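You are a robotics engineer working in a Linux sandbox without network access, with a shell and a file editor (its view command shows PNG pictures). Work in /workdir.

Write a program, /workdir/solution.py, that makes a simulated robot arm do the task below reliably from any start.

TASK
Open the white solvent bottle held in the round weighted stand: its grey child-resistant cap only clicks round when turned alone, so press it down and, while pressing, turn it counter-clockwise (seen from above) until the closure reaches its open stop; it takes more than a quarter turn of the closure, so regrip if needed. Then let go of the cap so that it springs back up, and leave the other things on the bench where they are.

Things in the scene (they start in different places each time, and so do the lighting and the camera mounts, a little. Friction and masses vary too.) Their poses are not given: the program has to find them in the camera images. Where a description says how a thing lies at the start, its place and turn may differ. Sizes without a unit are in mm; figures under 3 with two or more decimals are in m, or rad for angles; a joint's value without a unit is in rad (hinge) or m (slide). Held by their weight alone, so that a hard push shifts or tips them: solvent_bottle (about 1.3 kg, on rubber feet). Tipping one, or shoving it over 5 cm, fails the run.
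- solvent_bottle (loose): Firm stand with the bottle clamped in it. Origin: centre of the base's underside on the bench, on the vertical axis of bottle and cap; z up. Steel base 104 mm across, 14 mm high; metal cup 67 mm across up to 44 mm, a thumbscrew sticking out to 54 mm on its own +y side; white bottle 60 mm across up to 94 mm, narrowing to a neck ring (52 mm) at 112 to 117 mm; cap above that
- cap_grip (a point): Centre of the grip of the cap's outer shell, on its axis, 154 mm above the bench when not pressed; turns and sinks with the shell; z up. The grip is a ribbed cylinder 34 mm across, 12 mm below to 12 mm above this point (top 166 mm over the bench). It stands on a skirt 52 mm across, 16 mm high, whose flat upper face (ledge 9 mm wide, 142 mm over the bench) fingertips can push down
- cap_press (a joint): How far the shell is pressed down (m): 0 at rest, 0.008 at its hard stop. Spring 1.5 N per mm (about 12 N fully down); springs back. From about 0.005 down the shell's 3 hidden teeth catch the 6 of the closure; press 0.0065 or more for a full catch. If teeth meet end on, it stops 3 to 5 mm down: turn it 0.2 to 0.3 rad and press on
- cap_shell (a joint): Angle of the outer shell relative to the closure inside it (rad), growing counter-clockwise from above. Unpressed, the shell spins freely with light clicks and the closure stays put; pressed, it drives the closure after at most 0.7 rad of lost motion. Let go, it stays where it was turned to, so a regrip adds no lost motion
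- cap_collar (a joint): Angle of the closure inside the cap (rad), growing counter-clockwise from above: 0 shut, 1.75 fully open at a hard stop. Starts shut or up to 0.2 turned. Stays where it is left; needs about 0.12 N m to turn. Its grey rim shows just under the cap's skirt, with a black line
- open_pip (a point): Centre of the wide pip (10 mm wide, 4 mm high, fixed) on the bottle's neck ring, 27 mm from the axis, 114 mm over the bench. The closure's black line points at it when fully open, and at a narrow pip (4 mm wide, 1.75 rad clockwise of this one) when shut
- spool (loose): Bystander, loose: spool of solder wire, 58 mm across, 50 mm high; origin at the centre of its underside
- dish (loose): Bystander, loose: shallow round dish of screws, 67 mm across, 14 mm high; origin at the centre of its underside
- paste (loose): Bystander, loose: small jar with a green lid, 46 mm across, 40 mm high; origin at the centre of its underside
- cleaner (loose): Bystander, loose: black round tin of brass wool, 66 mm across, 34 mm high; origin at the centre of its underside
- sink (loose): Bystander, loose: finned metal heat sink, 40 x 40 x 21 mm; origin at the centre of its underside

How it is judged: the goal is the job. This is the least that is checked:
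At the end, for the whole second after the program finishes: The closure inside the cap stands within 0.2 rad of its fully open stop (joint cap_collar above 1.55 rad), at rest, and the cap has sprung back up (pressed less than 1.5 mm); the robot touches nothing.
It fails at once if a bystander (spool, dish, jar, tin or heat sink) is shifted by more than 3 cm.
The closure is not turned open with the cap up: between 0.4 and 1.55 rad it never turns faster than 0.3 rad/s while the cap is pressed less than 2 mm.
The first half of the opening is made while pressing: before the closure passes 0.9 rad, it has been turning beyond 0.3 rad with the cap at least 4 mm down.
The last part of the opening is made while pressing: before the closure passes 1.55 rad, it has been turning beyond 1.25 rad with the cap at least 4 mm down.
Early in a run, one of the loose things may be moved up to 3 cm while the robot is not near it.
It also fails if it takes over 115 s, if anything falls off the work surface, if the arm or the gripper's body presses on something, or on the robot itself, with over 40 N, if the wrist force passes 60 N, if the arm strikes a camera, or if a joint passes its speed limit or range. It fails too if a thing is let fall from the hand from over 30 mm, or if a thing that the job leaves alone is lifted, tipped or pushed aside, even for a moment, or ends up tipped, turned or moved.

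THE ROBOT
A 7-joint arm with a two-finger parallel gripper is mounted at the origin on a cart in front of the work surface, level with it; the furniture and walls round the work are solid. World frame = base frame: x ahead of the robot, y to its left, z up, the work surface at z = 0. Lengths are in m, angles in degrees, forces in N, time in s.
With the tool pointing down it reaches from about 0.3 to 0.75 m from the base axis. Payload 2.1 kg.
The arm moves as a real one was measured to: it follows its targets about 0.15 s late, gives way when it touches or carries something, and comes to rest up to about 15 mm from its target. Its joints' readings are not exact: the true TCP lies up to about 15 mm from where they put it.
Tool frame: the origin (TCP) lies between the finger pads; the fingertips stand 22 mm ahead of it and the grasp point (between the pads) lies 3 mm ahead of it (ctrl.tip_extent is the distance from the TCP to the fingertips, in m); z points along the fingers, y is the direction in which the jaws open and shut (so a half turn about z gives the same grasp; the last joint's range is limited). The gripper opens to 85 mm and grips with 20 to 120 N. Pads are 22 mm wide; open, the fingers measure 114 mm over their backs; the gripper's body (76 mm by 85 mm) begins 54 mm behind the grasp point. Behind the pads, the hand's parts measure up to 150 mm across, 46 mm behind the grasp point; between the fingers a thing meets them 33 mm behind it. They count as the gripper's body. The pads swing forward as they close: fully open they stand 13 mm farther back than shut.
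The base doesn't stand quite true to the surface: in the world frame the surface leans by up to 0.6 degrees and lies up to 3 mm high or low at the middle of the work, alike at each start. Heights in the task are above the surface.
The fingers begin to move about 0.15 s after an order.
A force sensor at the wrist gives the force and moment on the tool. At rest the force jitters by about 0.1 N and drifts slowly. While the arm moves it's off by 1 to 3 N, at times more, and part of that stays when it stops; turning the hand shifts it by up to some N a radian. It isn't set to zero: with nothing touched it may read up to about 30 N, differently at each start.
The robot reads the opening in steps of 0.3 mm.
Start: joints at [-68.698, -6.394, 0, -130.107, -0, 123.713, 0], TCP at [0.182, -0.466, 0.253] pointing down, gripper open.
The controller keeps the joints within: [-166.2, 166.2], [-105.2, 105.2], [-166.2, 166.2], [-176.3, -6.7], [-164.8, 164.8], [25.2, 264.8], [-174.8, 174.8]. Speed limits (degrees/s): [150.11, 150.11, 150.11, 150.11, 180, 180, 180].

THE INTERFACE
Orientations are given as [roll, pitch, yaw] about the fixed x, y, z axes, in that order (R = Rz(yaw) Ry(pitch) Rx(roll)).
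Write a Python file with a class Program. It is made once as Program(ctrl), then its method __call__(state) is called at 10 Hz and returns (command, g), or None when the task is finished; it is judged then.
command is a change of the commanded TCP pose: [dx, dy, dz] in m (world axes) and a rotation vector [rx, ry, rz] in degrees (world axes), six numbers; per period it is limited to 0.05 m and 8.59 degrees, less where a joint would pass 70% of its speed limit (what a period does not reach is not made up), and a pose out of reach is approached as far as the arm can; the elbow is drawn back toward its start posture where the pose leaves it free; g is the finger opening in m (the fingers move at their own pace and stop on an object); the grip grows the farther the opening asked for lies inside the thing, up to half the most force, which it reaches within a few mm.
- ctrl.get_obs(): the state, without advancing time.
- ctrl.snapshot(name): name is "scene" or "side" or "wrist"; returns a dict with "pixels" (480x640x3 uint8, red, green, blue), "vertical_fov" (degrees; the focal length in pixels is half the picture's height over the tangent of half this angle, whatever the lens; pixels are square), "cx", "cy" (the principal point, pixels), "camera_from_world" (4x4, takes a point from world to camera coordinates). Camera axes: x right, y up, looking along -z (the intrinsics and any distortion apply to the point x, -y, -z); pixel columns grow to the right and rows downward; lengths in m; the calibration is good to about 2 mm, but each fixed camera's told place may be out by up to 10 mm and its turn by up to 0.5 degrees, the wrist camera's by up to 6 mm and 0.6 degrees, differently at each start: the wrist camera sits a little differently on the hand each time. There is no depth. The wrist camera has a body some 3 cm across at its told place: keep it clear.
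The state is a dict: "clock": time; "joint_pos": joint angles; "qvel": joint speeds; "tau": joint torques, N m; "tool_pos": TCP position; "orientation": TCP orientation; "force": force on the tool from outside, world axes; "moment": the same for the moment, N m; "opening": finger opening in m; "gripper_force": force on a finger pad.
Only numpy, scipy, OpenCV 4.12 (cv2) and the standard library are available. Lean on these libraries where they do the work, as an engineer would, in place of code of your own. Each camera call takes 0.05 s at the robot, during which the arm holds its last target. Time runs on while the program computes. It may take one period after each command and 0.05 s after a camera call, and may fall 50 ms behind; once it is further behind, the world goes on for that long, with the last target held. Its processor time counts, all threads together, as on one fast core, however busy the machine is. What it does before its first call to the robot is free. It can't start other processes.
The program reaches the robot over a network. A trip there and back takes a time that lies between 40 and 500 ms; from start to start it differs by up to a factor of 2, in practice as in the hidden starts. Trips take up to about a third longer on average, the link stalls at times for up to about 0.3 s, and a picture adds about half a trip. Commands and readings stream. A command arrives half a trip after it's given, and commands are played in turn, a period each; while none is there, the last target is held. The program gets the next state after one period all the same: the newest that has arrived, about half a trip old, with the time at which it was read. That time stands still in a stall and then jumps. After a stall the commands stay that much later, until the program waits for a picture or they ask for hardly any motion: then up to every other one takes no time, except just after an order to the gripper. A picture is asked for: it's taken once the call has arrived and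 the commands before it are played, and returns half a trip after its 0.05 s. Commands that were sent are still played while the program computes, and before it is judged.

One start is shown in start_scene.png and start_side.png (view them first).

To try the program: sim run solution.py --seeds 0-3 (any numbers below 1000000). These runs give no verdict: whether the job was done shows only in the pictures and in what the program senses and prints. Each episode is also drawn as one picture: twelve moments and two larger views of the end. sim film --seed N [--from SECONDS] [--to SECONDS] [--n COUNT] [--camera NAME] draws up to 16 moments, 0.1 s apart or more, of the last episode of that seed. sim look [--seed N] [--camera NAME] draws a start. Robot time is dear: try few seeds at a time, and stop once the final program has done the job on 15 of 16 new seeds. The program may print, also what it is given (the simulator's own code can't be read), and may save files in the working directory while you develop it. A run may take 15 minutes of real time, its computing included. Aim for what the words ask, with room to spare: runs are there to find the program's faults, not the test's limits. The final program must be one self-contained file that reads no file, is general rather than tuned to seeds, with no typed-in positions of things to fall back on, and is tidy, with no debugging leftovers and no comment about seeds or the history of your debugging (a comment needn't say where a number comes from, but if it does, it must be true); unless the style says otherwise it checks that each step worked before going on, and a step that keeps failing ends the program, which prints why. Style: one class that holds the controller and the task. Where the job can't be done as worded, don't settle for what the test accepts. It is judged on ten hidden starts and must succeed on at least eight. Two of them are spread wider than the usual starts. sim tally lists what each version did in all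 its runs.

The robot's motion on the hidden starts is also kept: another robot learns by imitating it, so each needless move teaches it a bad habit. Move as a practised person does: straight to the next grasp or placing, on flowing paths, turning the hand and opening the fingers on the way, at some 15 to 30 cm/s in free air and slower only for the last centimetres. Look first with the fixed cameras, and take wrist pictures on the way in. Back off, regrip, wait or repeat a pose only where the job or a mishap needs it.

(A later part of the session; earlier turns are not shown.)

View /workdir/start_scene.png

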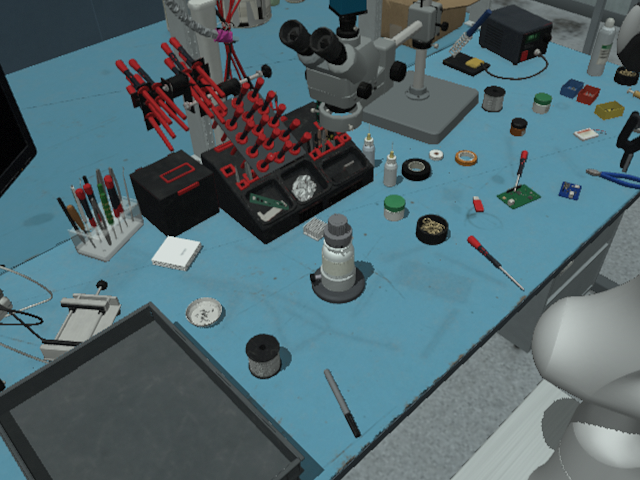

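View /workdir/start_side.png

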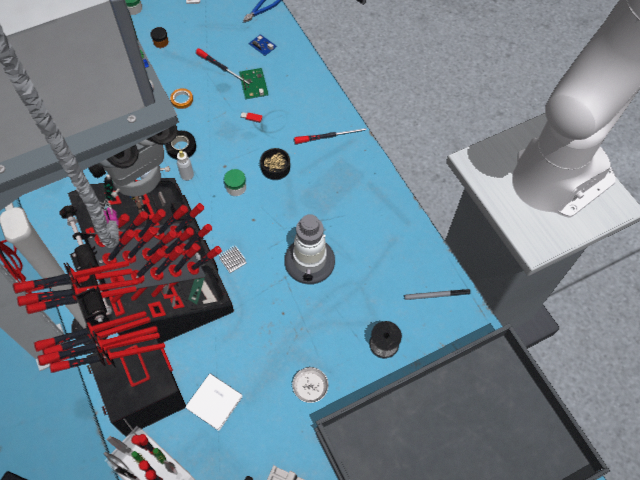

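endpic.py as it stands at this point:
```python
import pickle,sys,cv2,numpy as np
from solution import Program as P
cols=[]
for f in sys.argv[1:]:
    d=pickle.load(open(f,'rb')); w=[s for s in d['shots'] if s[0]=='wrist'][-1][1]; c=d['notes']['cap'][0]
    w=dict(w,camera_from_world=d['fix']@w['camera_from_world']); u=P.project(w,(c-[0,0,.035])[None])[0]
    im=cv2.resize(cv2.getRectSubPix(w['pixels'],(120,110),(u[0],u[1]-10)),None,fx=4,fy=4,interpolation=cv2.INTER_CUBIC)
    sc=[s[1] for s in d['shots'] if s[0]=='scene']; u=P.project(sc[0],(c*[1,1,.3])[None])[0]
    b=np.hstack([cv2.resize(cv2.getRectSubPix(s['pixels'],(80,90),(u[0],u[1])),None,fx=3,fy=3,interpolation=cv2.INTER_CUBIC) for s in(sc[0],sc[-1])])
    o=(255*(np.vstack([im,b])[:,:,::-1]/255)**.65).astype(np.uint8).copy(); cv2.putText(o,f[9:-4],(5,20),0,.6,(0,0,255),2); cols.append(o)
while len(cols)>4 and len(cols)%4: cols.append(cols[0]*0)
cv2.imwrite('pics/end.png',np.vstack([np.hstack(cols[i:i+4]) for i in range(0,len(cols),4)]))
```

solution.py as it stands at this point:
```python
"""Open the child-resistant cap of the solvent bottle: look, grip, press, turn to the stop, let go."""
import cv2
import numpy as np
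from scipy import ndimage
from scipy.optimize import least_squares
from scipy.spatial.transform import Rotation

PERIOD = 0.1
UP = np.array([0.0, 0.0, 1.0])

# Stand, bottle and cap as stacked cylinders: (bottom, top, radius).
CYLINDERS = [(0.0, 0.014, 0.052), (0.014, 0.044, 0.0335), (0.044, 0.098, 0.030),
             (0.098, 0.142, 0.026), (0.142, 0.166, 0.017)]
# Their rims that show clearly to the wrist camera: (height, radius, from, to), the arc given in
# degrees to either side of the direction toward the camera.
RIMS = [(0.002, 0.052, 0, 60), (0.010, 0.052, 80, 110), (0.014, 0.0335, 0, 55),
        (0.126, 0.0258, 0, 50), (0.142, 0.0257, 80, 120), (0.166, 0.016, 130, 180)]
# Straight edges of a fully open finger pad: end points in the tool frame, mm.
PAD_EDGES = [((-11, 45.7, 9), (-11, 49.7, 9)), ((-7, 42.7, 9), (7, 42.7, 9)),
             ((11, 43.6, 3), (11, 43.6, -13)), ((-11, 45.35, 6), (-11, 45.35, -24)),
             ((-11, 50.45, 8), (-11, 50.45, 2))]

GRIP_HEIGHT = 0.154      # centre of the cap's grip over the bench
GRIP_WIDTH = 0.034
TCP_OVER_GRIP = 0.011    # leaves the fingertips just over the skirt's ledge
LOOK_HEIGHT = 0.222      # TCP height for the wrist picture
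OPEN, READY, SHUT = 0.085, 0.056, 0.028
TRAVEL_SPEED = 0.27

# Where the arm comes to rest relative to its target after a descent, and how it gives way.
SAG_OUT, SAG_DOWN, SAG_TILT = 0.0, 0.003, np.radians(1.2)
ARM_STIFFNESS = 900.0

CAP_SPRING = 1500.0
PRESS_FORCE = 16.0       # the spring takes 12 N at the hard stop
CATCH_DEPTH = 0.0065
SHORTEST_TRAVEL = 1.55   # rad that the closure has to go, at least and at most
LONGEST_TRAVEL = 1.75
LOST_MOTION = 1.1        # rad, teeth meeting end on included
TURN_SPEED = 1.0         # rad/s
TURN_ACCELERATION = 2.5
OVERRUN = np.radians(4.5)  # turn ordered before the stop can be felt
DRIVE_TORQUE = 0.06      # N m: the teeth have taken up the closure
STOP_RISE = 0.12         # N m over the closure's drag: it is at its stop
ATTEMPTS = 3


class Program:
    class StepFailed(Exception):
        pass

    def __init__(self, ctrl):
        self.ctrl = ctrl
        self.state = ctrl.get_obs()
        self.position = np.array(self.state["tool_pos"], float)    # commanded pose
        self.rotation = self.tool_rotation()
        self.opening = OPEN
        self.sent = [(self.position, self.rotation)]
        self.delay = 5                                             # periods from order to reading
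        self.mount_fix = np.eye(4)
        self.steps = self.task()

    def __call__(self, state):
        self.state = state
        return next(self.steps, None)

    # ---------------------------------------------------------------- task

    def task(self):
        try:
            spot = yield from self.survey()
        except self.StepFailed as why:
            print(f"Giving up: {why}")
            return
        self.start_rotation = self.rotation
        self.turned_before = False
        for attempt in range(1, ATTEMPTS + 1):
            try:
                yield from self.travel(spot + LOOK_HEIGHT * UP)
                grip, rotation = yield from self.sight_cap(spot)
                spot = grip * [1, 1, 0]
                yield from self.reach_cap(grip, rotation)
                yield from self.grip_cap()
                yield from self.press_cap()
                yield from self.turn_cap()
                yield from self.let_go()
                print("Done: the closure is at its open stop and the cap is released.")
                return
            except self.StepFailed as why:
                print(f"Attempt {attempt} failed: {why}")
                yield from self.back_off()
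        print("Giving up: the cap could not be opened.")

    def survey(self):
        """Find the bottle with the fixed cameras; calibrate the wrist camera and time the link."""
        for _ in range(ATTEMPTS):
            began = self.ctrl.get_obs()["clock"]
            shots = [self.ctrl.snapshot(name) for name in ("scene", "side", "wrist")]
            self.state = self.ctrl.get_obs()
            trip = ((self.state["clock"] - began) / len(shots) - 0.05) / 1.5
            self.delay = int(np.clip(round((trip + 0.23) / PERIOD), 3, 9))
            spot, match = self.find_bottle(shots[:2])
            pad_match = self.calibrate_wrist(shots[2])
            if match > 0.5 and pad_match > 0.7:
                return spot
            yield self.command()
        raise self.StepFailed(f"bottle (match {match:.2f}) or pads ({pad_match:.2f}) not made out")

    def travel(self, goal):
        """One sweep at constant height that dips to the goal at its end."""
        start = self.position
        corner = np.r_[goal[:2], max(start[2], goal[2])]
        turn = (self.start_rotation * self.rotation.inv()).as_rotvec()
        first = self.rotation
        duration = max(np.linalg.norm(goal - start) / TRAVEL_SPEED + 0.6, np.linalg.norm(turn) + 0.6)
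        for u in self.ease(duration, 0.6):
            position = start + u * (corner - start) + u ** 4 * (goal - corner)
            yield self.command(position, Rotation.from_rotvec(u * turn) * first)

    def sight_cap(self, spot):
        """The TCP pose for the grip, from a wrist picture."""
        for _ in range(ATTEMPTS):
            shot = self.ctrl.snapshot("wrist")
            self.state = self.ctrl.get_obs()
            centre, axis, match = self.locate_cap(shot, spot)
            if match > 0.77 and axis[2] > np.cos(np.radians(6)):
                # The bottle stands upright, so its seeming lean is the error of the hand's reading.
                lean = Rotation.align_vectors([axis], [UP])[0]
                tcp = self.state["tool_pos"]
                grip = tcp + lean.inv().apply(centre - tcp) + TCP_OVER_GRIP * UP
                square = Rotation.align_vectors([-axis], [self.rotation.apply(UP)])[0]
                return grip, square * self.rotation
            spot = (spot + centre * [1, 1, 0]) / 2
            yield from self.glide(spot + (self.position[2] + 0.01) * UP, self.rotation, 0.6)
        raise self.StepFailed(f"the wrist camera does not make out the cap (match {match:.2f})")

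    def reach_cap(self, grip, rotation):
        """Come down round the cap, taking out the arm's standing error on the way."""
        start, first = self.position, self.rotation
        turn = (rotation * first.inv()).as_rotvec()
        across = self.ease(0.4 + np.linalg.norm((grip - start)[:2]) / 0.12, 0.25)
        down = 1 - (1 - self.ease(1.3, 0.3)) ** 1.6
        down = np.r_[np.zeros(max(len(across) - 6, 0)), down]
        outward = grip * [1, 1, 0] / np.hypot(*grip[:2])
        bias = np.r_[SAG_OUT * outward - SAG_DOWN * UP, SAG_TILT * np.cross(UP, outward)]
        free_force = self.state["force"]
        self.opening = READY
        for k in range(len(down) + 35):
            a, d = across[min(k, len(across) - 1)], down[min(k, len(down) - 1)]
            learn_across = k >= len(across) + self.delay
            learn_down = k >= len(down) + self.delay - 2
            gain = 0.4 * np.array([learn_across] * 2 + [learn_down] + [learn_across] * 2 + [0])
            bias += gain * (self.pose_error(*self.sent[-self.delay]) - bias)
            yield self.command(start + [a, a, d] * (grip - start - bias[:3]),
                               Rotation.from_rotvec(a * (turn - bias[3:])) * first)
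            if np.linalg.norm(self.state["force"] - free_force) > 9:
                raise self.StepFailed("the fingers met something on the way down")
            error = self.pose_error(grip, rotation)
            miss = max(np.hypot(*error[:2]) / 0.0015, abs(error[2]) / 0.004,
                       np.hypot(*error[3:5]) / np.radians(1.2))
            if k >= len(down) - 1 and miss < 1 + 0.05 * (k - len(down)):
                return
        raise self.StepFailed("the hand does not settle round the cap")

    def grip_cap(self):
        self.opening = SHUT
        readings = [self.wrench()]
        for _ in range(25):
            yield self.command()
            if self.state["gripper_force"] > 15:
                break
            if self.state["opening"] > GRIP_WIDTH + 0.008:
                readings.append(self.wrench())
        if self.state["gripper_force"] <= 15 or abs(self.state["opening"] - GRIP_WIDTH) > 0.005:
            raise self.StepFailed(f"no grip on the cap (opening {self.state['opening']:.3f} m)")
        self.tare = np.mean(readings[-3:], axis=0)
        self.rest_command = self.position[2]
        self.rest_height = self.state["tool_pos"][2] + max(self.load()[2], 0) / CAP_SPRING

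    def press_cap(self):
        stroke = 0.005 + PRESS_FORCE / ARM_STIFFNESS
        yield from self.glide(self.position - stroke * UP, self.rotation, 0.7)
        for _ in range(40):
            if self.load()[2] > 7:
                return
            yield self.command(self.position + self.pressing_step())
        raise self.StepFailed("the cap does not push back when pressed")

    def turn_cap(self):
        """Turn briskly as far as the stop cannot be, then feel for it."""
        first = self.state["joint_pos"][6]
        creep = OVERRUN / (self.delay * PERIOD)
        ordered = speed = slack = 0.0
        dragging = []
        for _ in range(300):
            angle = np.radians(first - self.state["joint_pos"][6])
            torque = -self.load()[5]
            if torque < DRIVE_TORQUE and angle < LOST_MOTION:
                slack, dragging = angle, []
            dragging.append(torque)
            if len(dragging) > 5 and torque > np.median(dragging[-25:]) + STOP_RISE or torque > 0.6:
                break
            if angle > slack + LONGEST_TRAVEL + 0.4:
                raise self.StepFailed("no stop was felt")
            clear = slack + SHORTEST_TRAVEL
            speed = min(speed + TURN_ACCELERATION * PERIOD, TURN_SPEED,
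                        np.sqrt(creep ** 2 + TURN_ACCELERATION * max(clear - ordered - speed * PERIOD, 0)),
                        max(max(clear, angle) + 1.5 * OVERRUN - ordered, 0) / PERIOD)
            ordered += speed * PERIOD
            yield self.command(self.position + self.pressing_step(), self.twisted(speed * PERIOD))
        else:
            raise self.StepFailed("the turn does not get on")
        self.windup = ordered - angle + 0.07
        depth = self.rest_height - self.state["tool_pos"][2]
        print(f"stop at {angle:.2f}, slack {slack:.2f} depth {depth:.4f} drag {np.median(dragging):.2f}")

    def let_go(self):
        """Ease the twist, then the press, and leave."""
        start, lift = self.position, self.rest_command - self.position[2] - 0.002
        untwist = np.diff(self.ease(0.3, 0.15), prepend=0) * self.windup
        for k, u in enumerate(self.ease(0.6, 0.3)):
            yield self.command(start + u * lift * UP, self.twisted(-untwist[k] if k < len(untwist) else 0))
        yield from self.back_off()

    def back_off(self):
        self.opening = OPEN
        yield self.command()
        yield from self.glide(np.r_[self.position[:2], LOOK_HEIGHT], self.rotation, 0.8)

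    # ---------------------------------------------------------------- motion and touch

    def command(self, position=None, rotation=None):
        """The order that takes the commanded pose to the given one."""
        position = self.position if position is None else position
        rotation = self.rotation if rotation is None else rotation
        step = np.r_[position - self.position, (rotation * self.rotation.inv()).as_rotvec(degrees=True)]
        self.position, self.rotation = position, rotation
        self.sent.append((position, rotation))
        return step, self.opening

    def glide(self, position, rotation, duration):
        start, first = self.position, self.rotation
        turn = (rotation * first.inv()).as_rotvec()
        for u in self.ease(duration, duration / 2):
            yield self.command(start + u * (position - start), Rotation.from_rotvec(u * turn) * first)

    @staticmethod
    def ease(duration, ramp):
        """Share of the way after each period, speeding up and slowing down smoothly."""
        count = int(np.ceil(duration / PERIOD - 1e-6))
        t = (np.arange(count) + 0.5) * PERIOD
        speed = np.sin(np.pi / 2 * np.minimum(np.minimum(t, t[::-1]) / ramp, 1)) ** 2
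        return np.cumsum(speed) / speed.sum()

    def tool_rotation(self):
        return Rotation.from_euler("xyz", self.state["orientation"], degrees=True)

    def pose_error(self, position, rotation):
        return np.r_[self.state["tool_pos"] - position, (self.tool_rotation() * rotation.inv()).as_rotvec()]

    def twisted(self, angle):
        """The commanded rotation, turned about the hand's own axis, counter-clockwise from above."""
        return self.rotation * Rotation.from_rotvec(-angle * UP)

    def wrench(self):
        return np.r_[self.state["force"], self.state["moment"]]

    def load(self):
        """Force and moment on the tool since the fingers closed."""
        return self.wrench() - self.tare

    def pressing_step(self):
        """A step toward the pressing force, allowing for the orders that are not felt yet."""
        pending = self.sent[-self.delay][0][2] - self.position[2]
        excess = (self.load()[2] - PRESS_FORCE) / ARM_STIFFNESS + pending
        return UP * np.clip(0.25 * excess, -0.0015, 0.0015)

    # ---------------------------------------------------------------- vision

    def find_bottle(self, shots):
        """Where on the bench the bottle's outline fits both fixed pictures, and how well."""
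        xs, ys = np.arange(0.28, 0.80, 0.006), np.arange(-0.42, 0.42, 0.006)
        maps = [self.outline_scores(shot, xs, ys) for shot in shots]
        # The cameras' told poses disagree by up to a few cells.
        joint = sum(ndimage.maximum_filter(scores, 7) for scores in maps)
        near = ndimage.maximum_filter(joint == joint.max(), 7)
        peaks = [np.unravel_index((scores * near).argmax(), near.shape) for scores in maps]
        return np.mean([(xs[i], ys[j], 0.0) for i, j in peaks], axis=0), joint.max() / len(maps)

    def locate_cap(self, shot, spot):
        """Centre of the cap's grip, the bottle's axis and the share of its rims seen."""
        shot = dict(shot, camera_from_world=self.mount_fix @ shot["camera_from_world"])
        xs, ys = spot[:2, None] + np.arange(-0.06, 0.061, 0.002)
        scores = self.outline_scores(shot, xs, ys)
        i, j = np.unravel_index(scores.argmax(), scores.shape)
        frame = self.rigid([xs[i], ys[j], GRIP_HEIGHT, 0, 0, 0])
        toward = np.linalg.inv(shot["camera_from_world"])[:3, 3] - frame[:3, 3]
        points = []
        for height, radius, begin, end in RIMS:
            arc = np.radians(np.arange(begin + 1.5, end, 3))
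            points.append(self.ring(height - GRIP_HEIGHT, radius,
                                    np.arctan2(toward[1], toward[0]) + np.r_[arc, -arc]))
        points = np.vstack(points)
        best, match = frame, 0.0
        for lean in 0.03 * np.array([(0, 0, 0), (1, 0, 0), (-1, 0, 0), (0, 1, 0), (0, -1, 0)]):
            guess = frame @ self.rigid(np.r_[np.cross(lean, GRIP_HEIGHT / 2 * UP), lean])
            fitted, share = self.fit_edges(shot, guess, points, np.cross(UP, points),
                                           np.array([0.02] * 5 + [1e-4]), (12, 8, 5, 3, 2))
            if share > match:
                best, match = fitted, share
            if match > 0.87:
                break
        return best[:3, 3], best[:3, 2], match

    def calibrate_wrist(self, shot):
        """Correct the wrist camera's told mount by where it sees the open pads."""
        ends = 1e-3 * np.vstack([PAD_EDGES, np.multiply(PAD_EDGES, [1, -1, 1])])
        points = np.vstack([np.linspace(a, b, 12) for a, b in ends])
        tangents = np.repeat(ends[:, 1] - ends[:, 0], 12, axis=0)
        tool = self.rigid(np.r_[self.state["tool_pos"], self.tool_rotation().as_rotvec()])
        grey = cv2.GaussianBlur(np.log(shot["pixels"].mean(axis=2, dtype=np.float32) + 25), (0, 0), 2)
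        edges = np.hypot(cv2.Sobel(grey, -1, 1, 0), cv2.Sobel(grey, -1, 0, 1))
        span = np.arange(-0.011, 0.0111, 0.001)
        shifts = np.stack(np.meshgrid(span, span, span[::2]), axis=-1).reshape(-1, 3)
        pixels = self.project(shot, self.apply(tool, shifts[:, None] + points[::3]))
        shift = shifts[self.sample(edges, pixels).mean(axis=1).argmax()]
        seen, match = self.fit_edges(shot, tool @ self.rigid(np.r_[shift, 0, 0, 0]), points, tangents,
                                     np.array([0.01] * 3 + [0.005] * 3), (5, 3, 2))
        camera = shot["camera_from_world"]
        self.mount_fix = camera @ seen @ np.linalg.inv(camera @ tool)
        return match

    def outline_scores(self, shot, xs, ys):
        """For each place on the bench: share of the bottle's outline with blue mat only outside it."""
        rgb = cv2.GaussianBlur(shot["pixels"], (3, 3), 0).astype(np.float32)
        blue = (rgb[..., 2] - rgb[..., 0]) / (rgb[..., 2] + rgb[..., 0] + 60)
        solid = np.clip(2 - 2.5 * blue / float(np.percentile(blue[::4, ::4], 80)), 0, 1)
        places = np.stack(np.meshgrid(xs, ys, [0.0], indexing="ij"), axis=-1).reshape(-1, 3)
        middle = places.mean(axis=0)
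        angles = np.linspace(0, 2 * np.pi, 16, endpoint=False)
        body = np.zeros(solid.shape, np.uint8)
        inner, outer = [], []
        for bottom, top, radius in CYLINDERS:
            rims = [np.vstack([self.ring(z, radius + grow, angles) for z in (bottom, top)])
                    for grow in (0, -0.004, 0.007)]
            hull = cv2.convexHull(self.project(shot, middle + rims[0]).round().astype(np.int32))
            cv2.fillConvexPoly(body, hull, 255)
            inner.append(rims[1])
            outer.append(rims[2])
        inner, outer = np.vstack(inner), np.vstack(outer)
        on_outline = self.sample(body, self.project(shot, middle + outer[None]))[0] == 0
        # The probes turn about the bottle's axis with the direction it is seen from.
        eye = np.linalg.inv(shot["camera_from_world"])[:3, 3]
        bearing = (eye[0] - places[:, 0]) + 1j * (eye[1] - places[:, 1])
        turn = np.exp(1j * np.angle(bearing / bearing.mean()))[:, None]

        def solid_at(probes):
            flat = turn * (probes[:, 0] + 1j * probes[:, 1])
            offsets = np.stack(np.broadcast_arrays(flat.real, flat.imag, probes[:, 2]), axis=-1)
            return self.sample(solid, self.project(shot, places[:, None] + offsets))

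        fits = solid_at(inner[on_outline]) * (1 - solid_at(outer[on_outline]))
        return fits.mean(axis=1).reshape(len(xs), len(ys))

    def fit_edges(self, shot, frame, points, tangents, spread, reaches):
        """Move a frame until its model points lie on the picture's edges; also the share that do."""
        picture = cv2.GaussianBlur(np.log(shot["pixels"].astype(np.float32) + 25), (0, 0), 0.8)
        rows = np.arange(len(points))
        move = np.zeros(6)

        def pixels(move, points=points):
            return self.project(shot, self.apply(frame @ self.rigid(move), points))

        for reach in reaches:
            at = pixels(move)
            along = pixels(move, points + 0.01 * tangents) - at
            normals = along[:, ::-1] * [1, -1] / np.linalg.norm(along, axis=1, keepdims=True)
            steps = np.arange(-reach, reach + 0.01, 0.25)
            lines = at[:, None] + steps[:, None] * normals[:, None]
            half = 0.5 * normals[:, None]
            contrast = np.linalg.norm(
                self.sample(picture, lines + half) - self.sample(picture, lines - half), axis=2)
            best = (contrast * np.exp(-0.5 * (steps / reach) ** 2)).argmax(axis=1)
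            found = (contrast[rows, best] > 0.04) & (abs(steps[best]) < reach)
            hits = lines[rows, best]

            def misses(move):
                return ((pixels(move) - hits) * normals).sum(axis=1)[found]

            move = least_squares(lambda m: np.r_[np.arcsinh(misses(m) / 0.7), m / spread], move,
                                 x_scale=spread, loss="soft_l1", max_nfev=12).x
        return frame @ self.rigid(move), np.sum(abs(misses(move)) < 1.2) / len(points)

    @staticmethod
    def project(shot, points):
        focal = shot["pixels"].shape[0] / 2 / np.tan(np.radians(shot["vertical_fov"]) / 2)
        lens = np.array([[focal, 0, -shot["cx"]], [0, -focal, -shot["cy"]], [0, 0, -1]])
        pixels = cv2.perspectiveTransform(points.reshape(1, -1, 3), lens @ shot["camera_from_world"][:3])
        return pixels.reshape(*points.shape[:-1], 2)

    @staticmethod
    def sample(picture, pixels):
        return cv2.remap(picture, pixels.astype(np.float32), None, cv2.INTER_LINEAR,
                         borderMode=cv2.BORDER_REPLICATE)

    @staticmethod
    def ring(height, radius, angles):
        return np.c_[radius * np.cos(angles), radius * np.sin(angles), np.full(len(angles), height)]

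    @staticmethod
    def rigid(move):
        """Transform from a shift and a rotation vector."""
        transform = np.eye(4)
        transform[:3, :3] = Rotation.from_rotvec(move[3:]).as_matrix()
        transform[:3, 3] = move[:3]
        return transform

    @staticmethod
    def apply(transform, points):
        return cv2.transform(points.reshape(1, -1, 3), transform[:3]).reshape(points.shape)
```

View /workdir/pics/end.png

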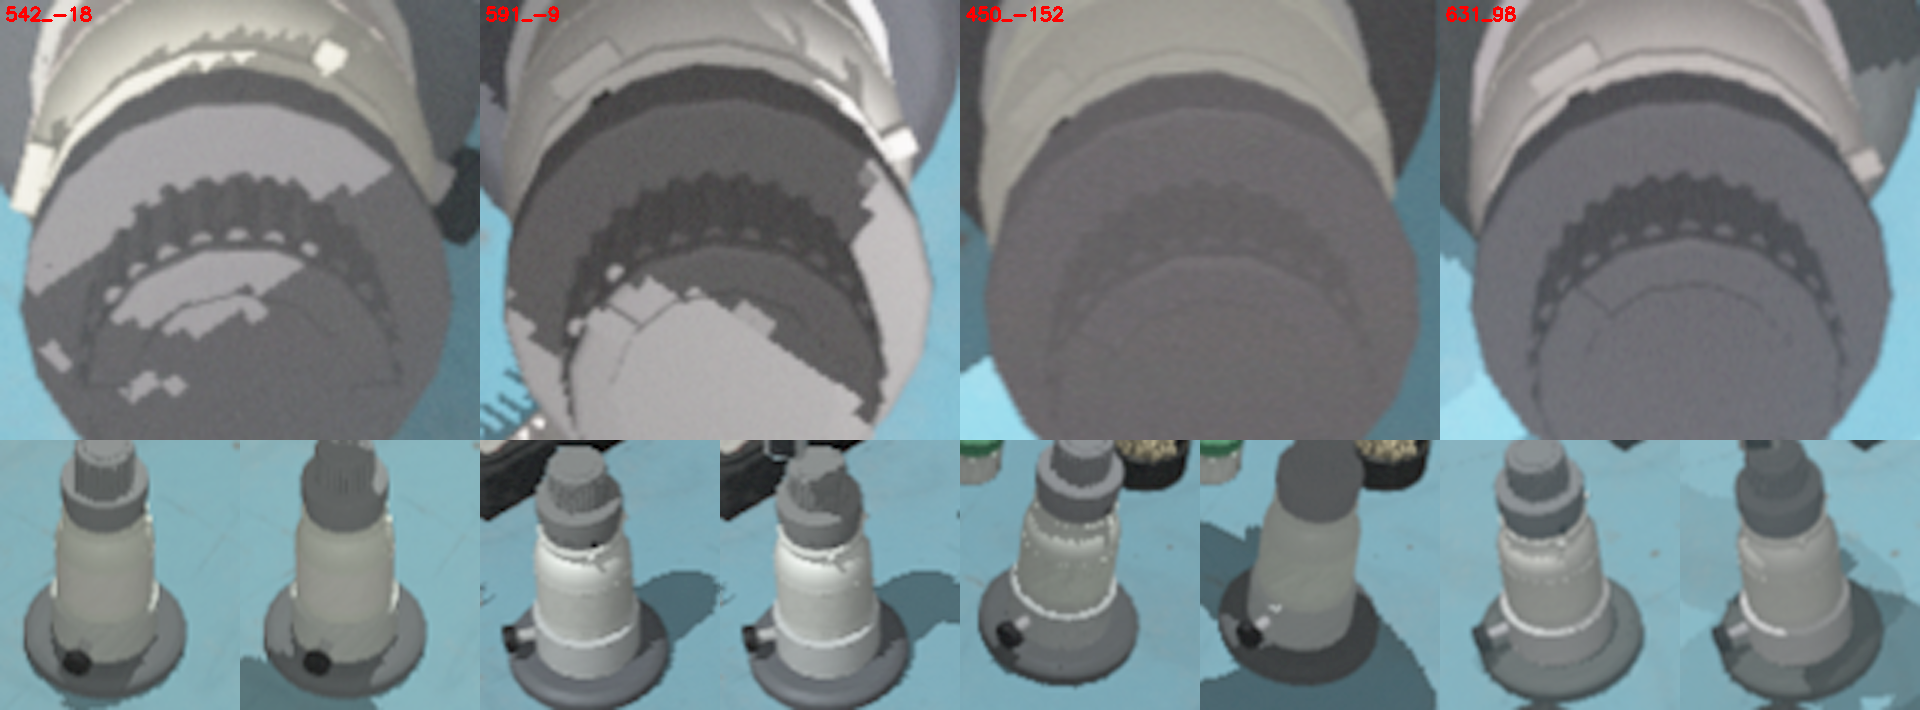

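```bash
cd /workdir; python3 - <<'E'
s=open('solution.py').read()
a=s.index('GRIP_HEIGHT = '); b=s.index('    # ---------------------------------------------------------------- motion and touch')
s=s[:a]+'''GRIP_HEIGHT = 0.154        # centre of the cap's grip over the bench
GRIP_WIDTH = 0.034
TCP_OVER_GRIP = 0.012      # leaves the fingertips just over the skirt's ledge
LOOK_HEIGHT = 0.222        # TCP height for the wrist picture and for leaving
OPEN, READY, SHUT = 0.085, 0.056, 0.028
TRAVEL_SPEED = 0.27

SAG_INWARD = 0.003         # after a descent the arm rests this far short of its target,
SAG_TILT = np.radians([0.6, 1.15])  # and tilted so about the outward and the sideways direction
PRESS_SLANT = 0.17         # inward share of the pressing stroke that keeps the force vertical
ARM_STIFFNESS = np.array([1300.0, 1300.0, 900.0])  # N/m
SENSOR_LEVER = 0.29        # wrist moment per newton of sideways force on the fingers

CAP_SPRING = 1500.0        # N/m
PRESS_FORCE = 16.0         # the spring takes 12 N at the hard stop
CATCH_DEPTH = 0.0065
SHORTEST_TRAVEL = 1.55     # rad that the closure has to go, at least
LONGEST_TRAVEL = 1.75      # and at most
LOST_MOTION = 1.1          # rad, teeth meeting end on included
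GRIP_FLEX = 0.07           # rad that the hand runs ahead of the cap under load
TURN_SPEED = 1.0           # rad/s
TURN_ACCELERATION = 2.5    # rad/s^2
OVERRUN = 0.1              # rad ordered past the stop before it can be felt
DRIVE_TORQUE = 0.085       # N m: the teeth have taken up the closure
STOP_RISE = 0.11           # N m over the closure's drag: it is at its stop
TORQUE_LIMIT = 0.55
ATTEMPTS = 3


class Program:
    class StepFailed(Exception):
        pass

    def __init__(self, ctrl):
        self.ctrl = ctrl
        self.state = ctrl.get_obs()
        self.position = np.array(self.state["tool_pos"], float)  # commanded pose
        self.rotation = self.start_rotation = self.tool_rotation()
        self.opening = OPEN
        self.sent = [(self.position, self.rotation)]
        self.delay = 5               # periods from an order to the reading that shows it
        self.mount_fix = np.eye(4)   # true wrist camera from the told one
        self.tare = np.zeros(6)
        self.rest_command = None     # commanded and measured TCP height with the cap held, unpressed
        self.rest_height = None
        self.windup = 0.0            # twist to take back before letting go
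        self.driven = 0.0            # how far the closure has been turned
        self.steps = self.task()

    def __call__(self, state):
        self.state = state
        return next(self.steps, None)

    # ---------------------------------------------------------------- task

    def task(self):
        try:
            spot = yield from self.survey()
            for attempt in range(1, ATTEMPTS + 1):
                try:
                    yield from self.travel(spot + LOOK_HEIGHT * UP)
                    grip, rotation = yield from self.sight_cap(spot)
                    spot = grip * FLAT
                    yield from self.reach_cap(grip, rotation)
                    yield from self.grip_cap()
                    yield from self.press_cap()
                    yield from self.turn_cap()
                    break
                except self.StepFailed as why:
                    print(f"Attempt {attempt} failed: {why}.")
                    yield from self.let_go()
            else:
                raise self.StepFailed(f"{ATTEMPTS} attempts failed")
            yield from self.let_go()
            print("Done: the closure is at its open stop and the cap is let go.")
        except self.StepFailed as why:
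            print(f"Giving up: {why}.")

    def survey(self):
        """Find the bottle with the fixed cameras; calibrate the wrist camera and time the link."""
        for _ in range(ATTEMPTS):
            began = self.ctrl.get_obs()["clock"]
            shots = [self.ctrl.snapshot(name) for name in ("scene", "side", "wrist")]
            self.state = self.ctrl.get_obs()
            trip = ((self.state["clock"] - began) / len(shots) - 0.05) / 1.5
            self.delay = int(np.clip(round((trip + 0.3) / PERIOD), 3, 10))
            spot, match = self.find_bottle(shots[:2])
            pad_match = self.calibrate_wrist(shots[2])
            if match > 0.45 and pad_match > 0.6:
                return spot
            yield self.command()
        raise self.StepFailed(f"bottle (match {match:.2f}) or finger pads ({pad_match:.2f}) not made out")

    def travel(self, goal):
        """One level sweep that dips to the goal at its end, with the wrist wound for the whole turn."""
        start, first = self.position, self.rotation
        corner = np.r_[goal[:2], max(start[2], goal[2])]
        turn = (self.start_rotation * first.inv()).as_rotvec()
        if turn[2] > 0.3:  # more than half a turn was made: go back the same way
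            turn *= 1 - 2 * np.pi / np.linalg.norm(turn)
        cruise = max(np.linalg.norm(goal - start) / TRAVEL_SPEED, np.linalg.norm(turn) / TURN_SPEED)
        for u in self.ease(cruise + 0.6, 0.6):
            position = start + u * (corner - start) + u ** 4 * (goal - corner)
            yield self.command(position, Rotation.from_rotvec(u * turn) * first)

    def sight_cap(self, spot):
        """The TCP pose for the grip, from a wrist picture."""
        for _ in range(ATTEMPTS):
            shot = self.ctrl.snapshot("wrist")
            self.state = self.ctrl.get_obs()
            centre, axis, match = self.locate_cap(shot, spot)
            if match > 0.77 and axis[2] > np.cos(np.radians(6)):
                # The bottle stands upright, so its seeming lean is the error of the hand's reading.
                lean = Rotation.align_vectors([axis], [UP])[0]
                tcp = self.state["tool_pos"]
                grip = tcp + lean.inv().apply(centre - tcp) + TCP_OVER_GRIP * UP
                square = Rotation.align_vectors([-axis], [self.rotation.apply(UP)])[0]
                return grip, square * self.rotation
            spot = centre * FLAT
            yield from self.glide(spot + (self.position[2] + 0.01) * UP, self.rotation, 0.7)
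        raise self.StepFailed(f"the wrist camera does not make out the cap (match {match:.2f})")

    def reach_cap(self, grip, rotation):
        """Come down round the cap, taking out the arm's standing error on the way."""
        start, first = self.position, self.rotation
        turn = (rotation * first.inv()).as_rotvec()
        across = self.ease(0.4 + np.linalg.norm((grip - start)[:2]) / 0.12, 0.25)
        down = np.r_[np.zeros(max(len(across) - 6, 0)), 1 - (1 - self.ease(1.3, 0.3)) ** 1.6]
        outward = self.outward(grip)
        bias = np.r_[-SAG_INWARD * outward, SAG_TILT @ [outward, np.cross(UP, outward)]]
        free_force = self.state["force"]
        self.opening = READY
        for k in range(len(down) + 35):
            a, d = across[min(k, len(across) - 1)], down[min(k, len(down) - 1)]
            learn_across = k >= len(across) + self.delay
            learn_down = k >= len(down) + self.delay
            gain = 0.4 * np.array([learn_across, learn_across, learn_down, learn_across, learn_across, 0])
            bias += gain * (self.pose_error(*self.felt_command()) - bias)
            yield self.command(start + [a, a, d] * (grip - start - bias[:3]),
                               Rotation.from_rotvec(a * (turn - bias[3:])) * first)
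            if np.linalg.norm(self.state["force"] - free_force) > 9:
                raise self.StepFailed("the fingers met something on the way down")
            error = self.pose_error(grip, rotation)
            error[2] += self.pending()[2]
            miss = max(np.hypot(*error[:2]) / 0.0015, abs(error[2]) / 0.004,
                       np.hypot(*error[3:5]) / np.radians(1.2))
            if k >= len(down) - 1 and miss < 1 + 0.06 * (k - len(down) + 1):
                return
        raise self.StepFailed("the hand does not settle round the cap")

    def grip_cap(self):
        self.opening = SHUT
        untouched = [self.wrench()]
        for _ in range(25):
            yield self.command()
            if self.state["gripper_force"] > 15:
                break
            if self.state["opening"] > GRIP_WIDTH + 0.008:
                untouched.append(self.wrench())
        if self.state["gripper_force"] <= 15 or abs(self.state["opening"] - GRIP_WIDTH) > 0.005:
            raise self.StepFailed(f"no grip on the cap (opening {self.state['opening']:.3f} m)")
        self.tare = np.mean(untouched[-3:], axis=0)
        self.rest_command = self.position[2]
        self.rest_height = self.state["tool_pos"][2] + max(self.load()[2], 0) / CAP_SPRING

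    def press_cap(self):
        stroke = (0.004 + PRESS_FORCE / ARM_STIFFNESS[2]) * (UP + PRESS_SLANT * self.outward(self.position))
        yield from self.glide(self.position - stroke, self.rotation, 0.7)
        for k in range(40):
            if self.load()[2] > 5:
                return
            yield self.command(self.position + (k >= self.delay) * self.pressing_step(PRESS_FORCE))
        raise self.StepFailed("the cap does not push back when pressed")

    def turn_cap(self):
        """Keep pressing; turn briskly as far as the stop cannot be, then feel for it."""
        first, before = self.state["joint_pos"][6], self.driven
        creep = OVERRUN / (self.delay * PERIOD)
        ordered = speed = slack = 0.0
        drag = []
        for k in range(200):
            angle = np.radians(first - self.state["joint_pos"][6])
            torque = -self.load()[5]
            depth = self.rest_height - self.state["tool_pos"][2]
            if torque < DRIVE_TORQUE and angle < LOST_MOTION:
                slack, drag = angle, []
            drag.append(torque)
            self.driven = before + angle - slack
            self.windup = min(ordered - angle, 2 * OVERRUN) + GRIP_FLEX
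            near_stop = self.driven > SHORTEST_TRAVEL - 0.2
            if torque > TORQUE_LIMIT or near_stop and torque > np.median(drag[-15:]) + STOP_RISE:
                if not near_stop:
                    raise self.StepFailed(f"the closure jams after {self.driven:.2f} rad")
                return
            if angle > 0.8 and depth < CATCH_DEPTH - 0.001:
                raise self.StepFailed(f"the cap goes only {depth:.4f} m down")
            if angle > slack + LONGEST_TRAVEL + 0.4:
                raise self.StepFailed("no stop was felt")

            clear = slack + max(SHORTEST_TRAVEL - before, 0) + GRIP_FLEX
            braking = np.sqrt(creep ** 2 + TURN_ACCELERATION * max(clear - ordered - speed * PERIOD, 0))
            leash = max(max(clear, angle) + 1.6 * OVERRUN - ordered, 0) / PERIOD
            speed = min(speed + TURN_ACCELERATION * PERIOD, TURN_SPEED, braking, leash)
            ordered += speed * PERIOD
            force = PRESS_FORCE + CAP_SPRING * np.clip(CATCH_DEPTH - depth, 0, 0.003)
            yield self.command(self.position + (k >= 3) * self.pressing_step(force),
                               self.twisted(speed * PERIOD))
        raise self.StepFailed("the turn does not get on")

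    def let_go(self):
        """Ease the twist and the press if the cap is held, then open and rise clear."""
        if self.rest_command is not None:
            start, lift = self.position, self.rest_command - self.position[2] - 0.002
            untwist = np.r_[np.diff(self.ease(0.3, 0.15), prepend=0), 0, 0] * self.windup
            for u, angle in zip(self.ease(0.5, 0.25), untwist):
                yield self.command(start + u * lift * UP, self.twisted(-angle))
        self.opening, self.rest_command, self.windup = OPEN, None, 0.0
        yield from self.glide(np.r_[self.position[:2], LOOK_HEIGHT], self.rotation, 0.9)
        for _ in range(20):
            if self.state["opening"] > READY:
                return
            yield self.command()
        raise self.StepFailed("the fingers do not open")

'''+s[b:]
a=s.index('    def pressing_step'); b=s.index('    # ---------------------------------------------------------------- vision')
s=s[:a]+'''    def pressing_step(self, force):
        """A step toward pressing with the given force and pushing to no side."""
        load = self.load()
        # Sideways force is taken from the moment, which drifts less as the hand turns.
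        excess = np.array([-load[4] / SENSOR_LEVER, load[3] / SENSOR_LEVER, load[2] - force])
        return np.clip(0.2 * (excess / ARM_STIFFNESS - self.pending()), -0.0015, 0.0015)

'''+s[b:]
s=s.replace('''    def tool_rotation(self):''','''    def felt_command(self):
        """The commanded pose that the present readings answer to."""
        return self.sent[max(len(self.sent) - self.delay, 0)]

    def pending(self):
        """The commanded shift that the readings do not show yet."""
        return self.position - self.felt_command()[0]

    @staticmethod
    def outward(point):
        return point * FLAT / np.hypot(*point[:2])

    def tool_rotation(self):''')
s=s.replace("UP = np.array([0.0, 0.0, 1.0])\n","UP = np.array([0.0, 0.0, 1.0])\nFLAT = 1 - UP\n")
open('solution.py','w').write(s)
w=open('wrap.txt').read()
w=w.replace("    def reach_cap(","    def let_go(s):\n        print('driven %.2f'%s.driven); return super().let_go()\n    def reach_cap(")
open('wrap.txt','w').write(w)
E
cat > summ.py <<'E'
import pickle,sys,numpy as np
for f in sys.argv[1:]:
    d=pickle.load(open(f,'rb')); L=d['log']; g=d['notes']['grip'][0]; o=f[9:-4].ljust(9)
    for ph in('reach_cap','grip_cap','press_cap','turn_cap','let_go'): o+=' %s %d'%(ph[:4],sum(l[0]==ph for l in L))
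    W=np.array([np.r_[l[1]['force'],l[1]['moment']]-d['tare'] for l in L]); n=np.array([l[0] for l in L]); lat=np.hypot(W[:,3],W[:,4])/.29
    i=np.where(n=='press_cap')[0][0]; t=n=='turn_cap'; Z=np.array([l[1]['tool_pos'][2] for l in L])
    o+=' | err@grip %s Fz %.1f'%(((L[i-1][1]['tool_pos']-g)*1e3).round(1),W[i+2,2])
    o+=' | lat press %.1f turn %.1f/%.1f go %.1f'%(lat[n=='press_cap'].max(),lat[t].max(),lat[t].mean(),lat[n=='let_go'].max())
    q=np.array([l[1]['joint_pos'][6] for l in L]); a=q[i]-q; dep=(Z[i+1]-Z)*1e3
    o+=' | Fz %.0f..%.0f Mz %.2f turn %.0f depth@5deg %.1f min>30deg %.1f'%(W[t&(a>5),2].min(),W[:,2].max(),-W[:,5].min(),a.max(),dep[np.argmax(t&(a>3))],dep[t&(a>30)].min())
    print(o)
E
cat solution.py wrap.txt > dev.py; mkdir -p old; mv data/run_* old/; sim run dev.py --seeds 5-8 | grep -v drawn; python3 summ.py data/run_*; python3 endpic.py data/run_*
```

View /workdir/pics/end.png

```text
seed 5: ran (28.32 s, 0.12 s of it while the program computed)
  peaks (forces smoothed over 0.04 s; joint_speed as a share of its limit): {'wrist_N': 17.88, 'joint_speed': 0.32}
  printed:
    cap [500.2 -48.9 155. ] [-0.24  1.47] 0.96 spot [ 0.502 -0.042  0.   ] delay 6
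    Attempt 1 failed: no stop was felt.
    driven 2.16
    cap [500.7 -49.5 154.9] [-0.26  1.4 ] 0.91 spot [ 0.5   -0.047  0.   ] delay 6
    driven 2.24
    Done: the closure is at its open stop and the cap is let go.
    cap [500.7 -49.  155. ] [-0.28  1.38] 0.95 spot [ 0.496 -0.048  0.   ] delay 6
    data/run_500_-48.pkl
seed 6: ran (13.41 s, 0.17 s of it while the program computed)
  peaks (forces smoothed over 0.04 s; joint_speed as a share of its limit): {'wrist_N': 17.58, 'joint_speed': 0.32}
  printed:
    cap [498.5 -55.6 155.4] [-0.39  1.63] 0.99 spot [ 0.505 -0.042  0.   ] delay 5
    driven 1.65
    Done: the closure is at its open stop and the cap is let go.
    cap [498.1 -55.4 155.3] [-0.07  1.67] 0.99 spot [ 0.492 -0.051  0.   ] delay 5
    data/run_498_-55.pkl
seed 7: ran (13.62 s, 0.13 s of it while the program computed)
  peaks (forces smoothed over 0.04 s; joint_speed as a share of its limit): {'wrist_N': 16.83, 'joint_speed': 0.32}
  printed:
    cap [553.7   3.1 154.9] [-0.55  1.68] 0.96 spot [0.544 0.015 0.   ] delay 4
    driven 1.75
    Done: the closure is at its open stop and the cap is let go.
    cap [553.1   2.6 155.3] [-0.26  1.72] 0.98 spot [0.546 0.008 0.   ] delay 4
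    data/run_553_3.pkl
seed 8: ran (13.52 s, 0.16 s of it while the program computed)
  peaks (forces smoothed over 0.04 s; joint_speed as a share of its limit): {'wrist_N': 17.62, 'joint_speed': 0.32}
  printed:
    cap [448.   -6.6 154.3] [-0.28  1.39] 0.93 spot [ 0.451 -0.009  0.   ] delay 4
    driven 1.67
    Done: the closure is at its open stop and the cap is let go.
    cap [448.2  -7.  155. ] [-0.13  1.71] 1.0 spot [ 0.44  -0.005  0.   ] delay 4
    data/run_447_-6.pkl
4 run
447_-6    reac 13 grip 5 pres 7 turn 34 let_ 14 | err@grip [1.  0.2 1.4] Fz 0.3 | lat press 1.6 turn 3.9/2.4 go 3.7 | Fz 15..20 Mz 0.46 turn 121 depth@5deg 8.0 min>30deg 8.0
498_-55   reac 13 grip 6 pres 7 turn 32 let_ 14 | err@grip [ 0.8 -0.1  1.2] Fz 0.8 | lat press 0.7 turn 3.7/2.6 go 3.8 | Fz 15..17 Mz 0.45 turn 109 depth@5deg 7.7 min>30deg 7.7
500_-48   reac 26 grip 14 pres 16 turn 87 let_ 28 | err@grip [0.4 0.6 0.8] Fz 1.1 | lat press 0.9 turn 3.8/1.7 go 4.8 | Fz 15..18 Mz 0.51 turn 185 depth@5deg 7.8 min>30deg 7.8
553_3     reac 13 grip 6 pres 7 turn 32 let_ 14 | err@grip [ 0.8 -0.6  0.3] Fz 1.9 | lat press 1.5 turn 3.7/2.6 go 3.1 | Fz 15..17 Mz 0.47 turn 105 depth@5deg 7.4 min>30deg 7.4
```

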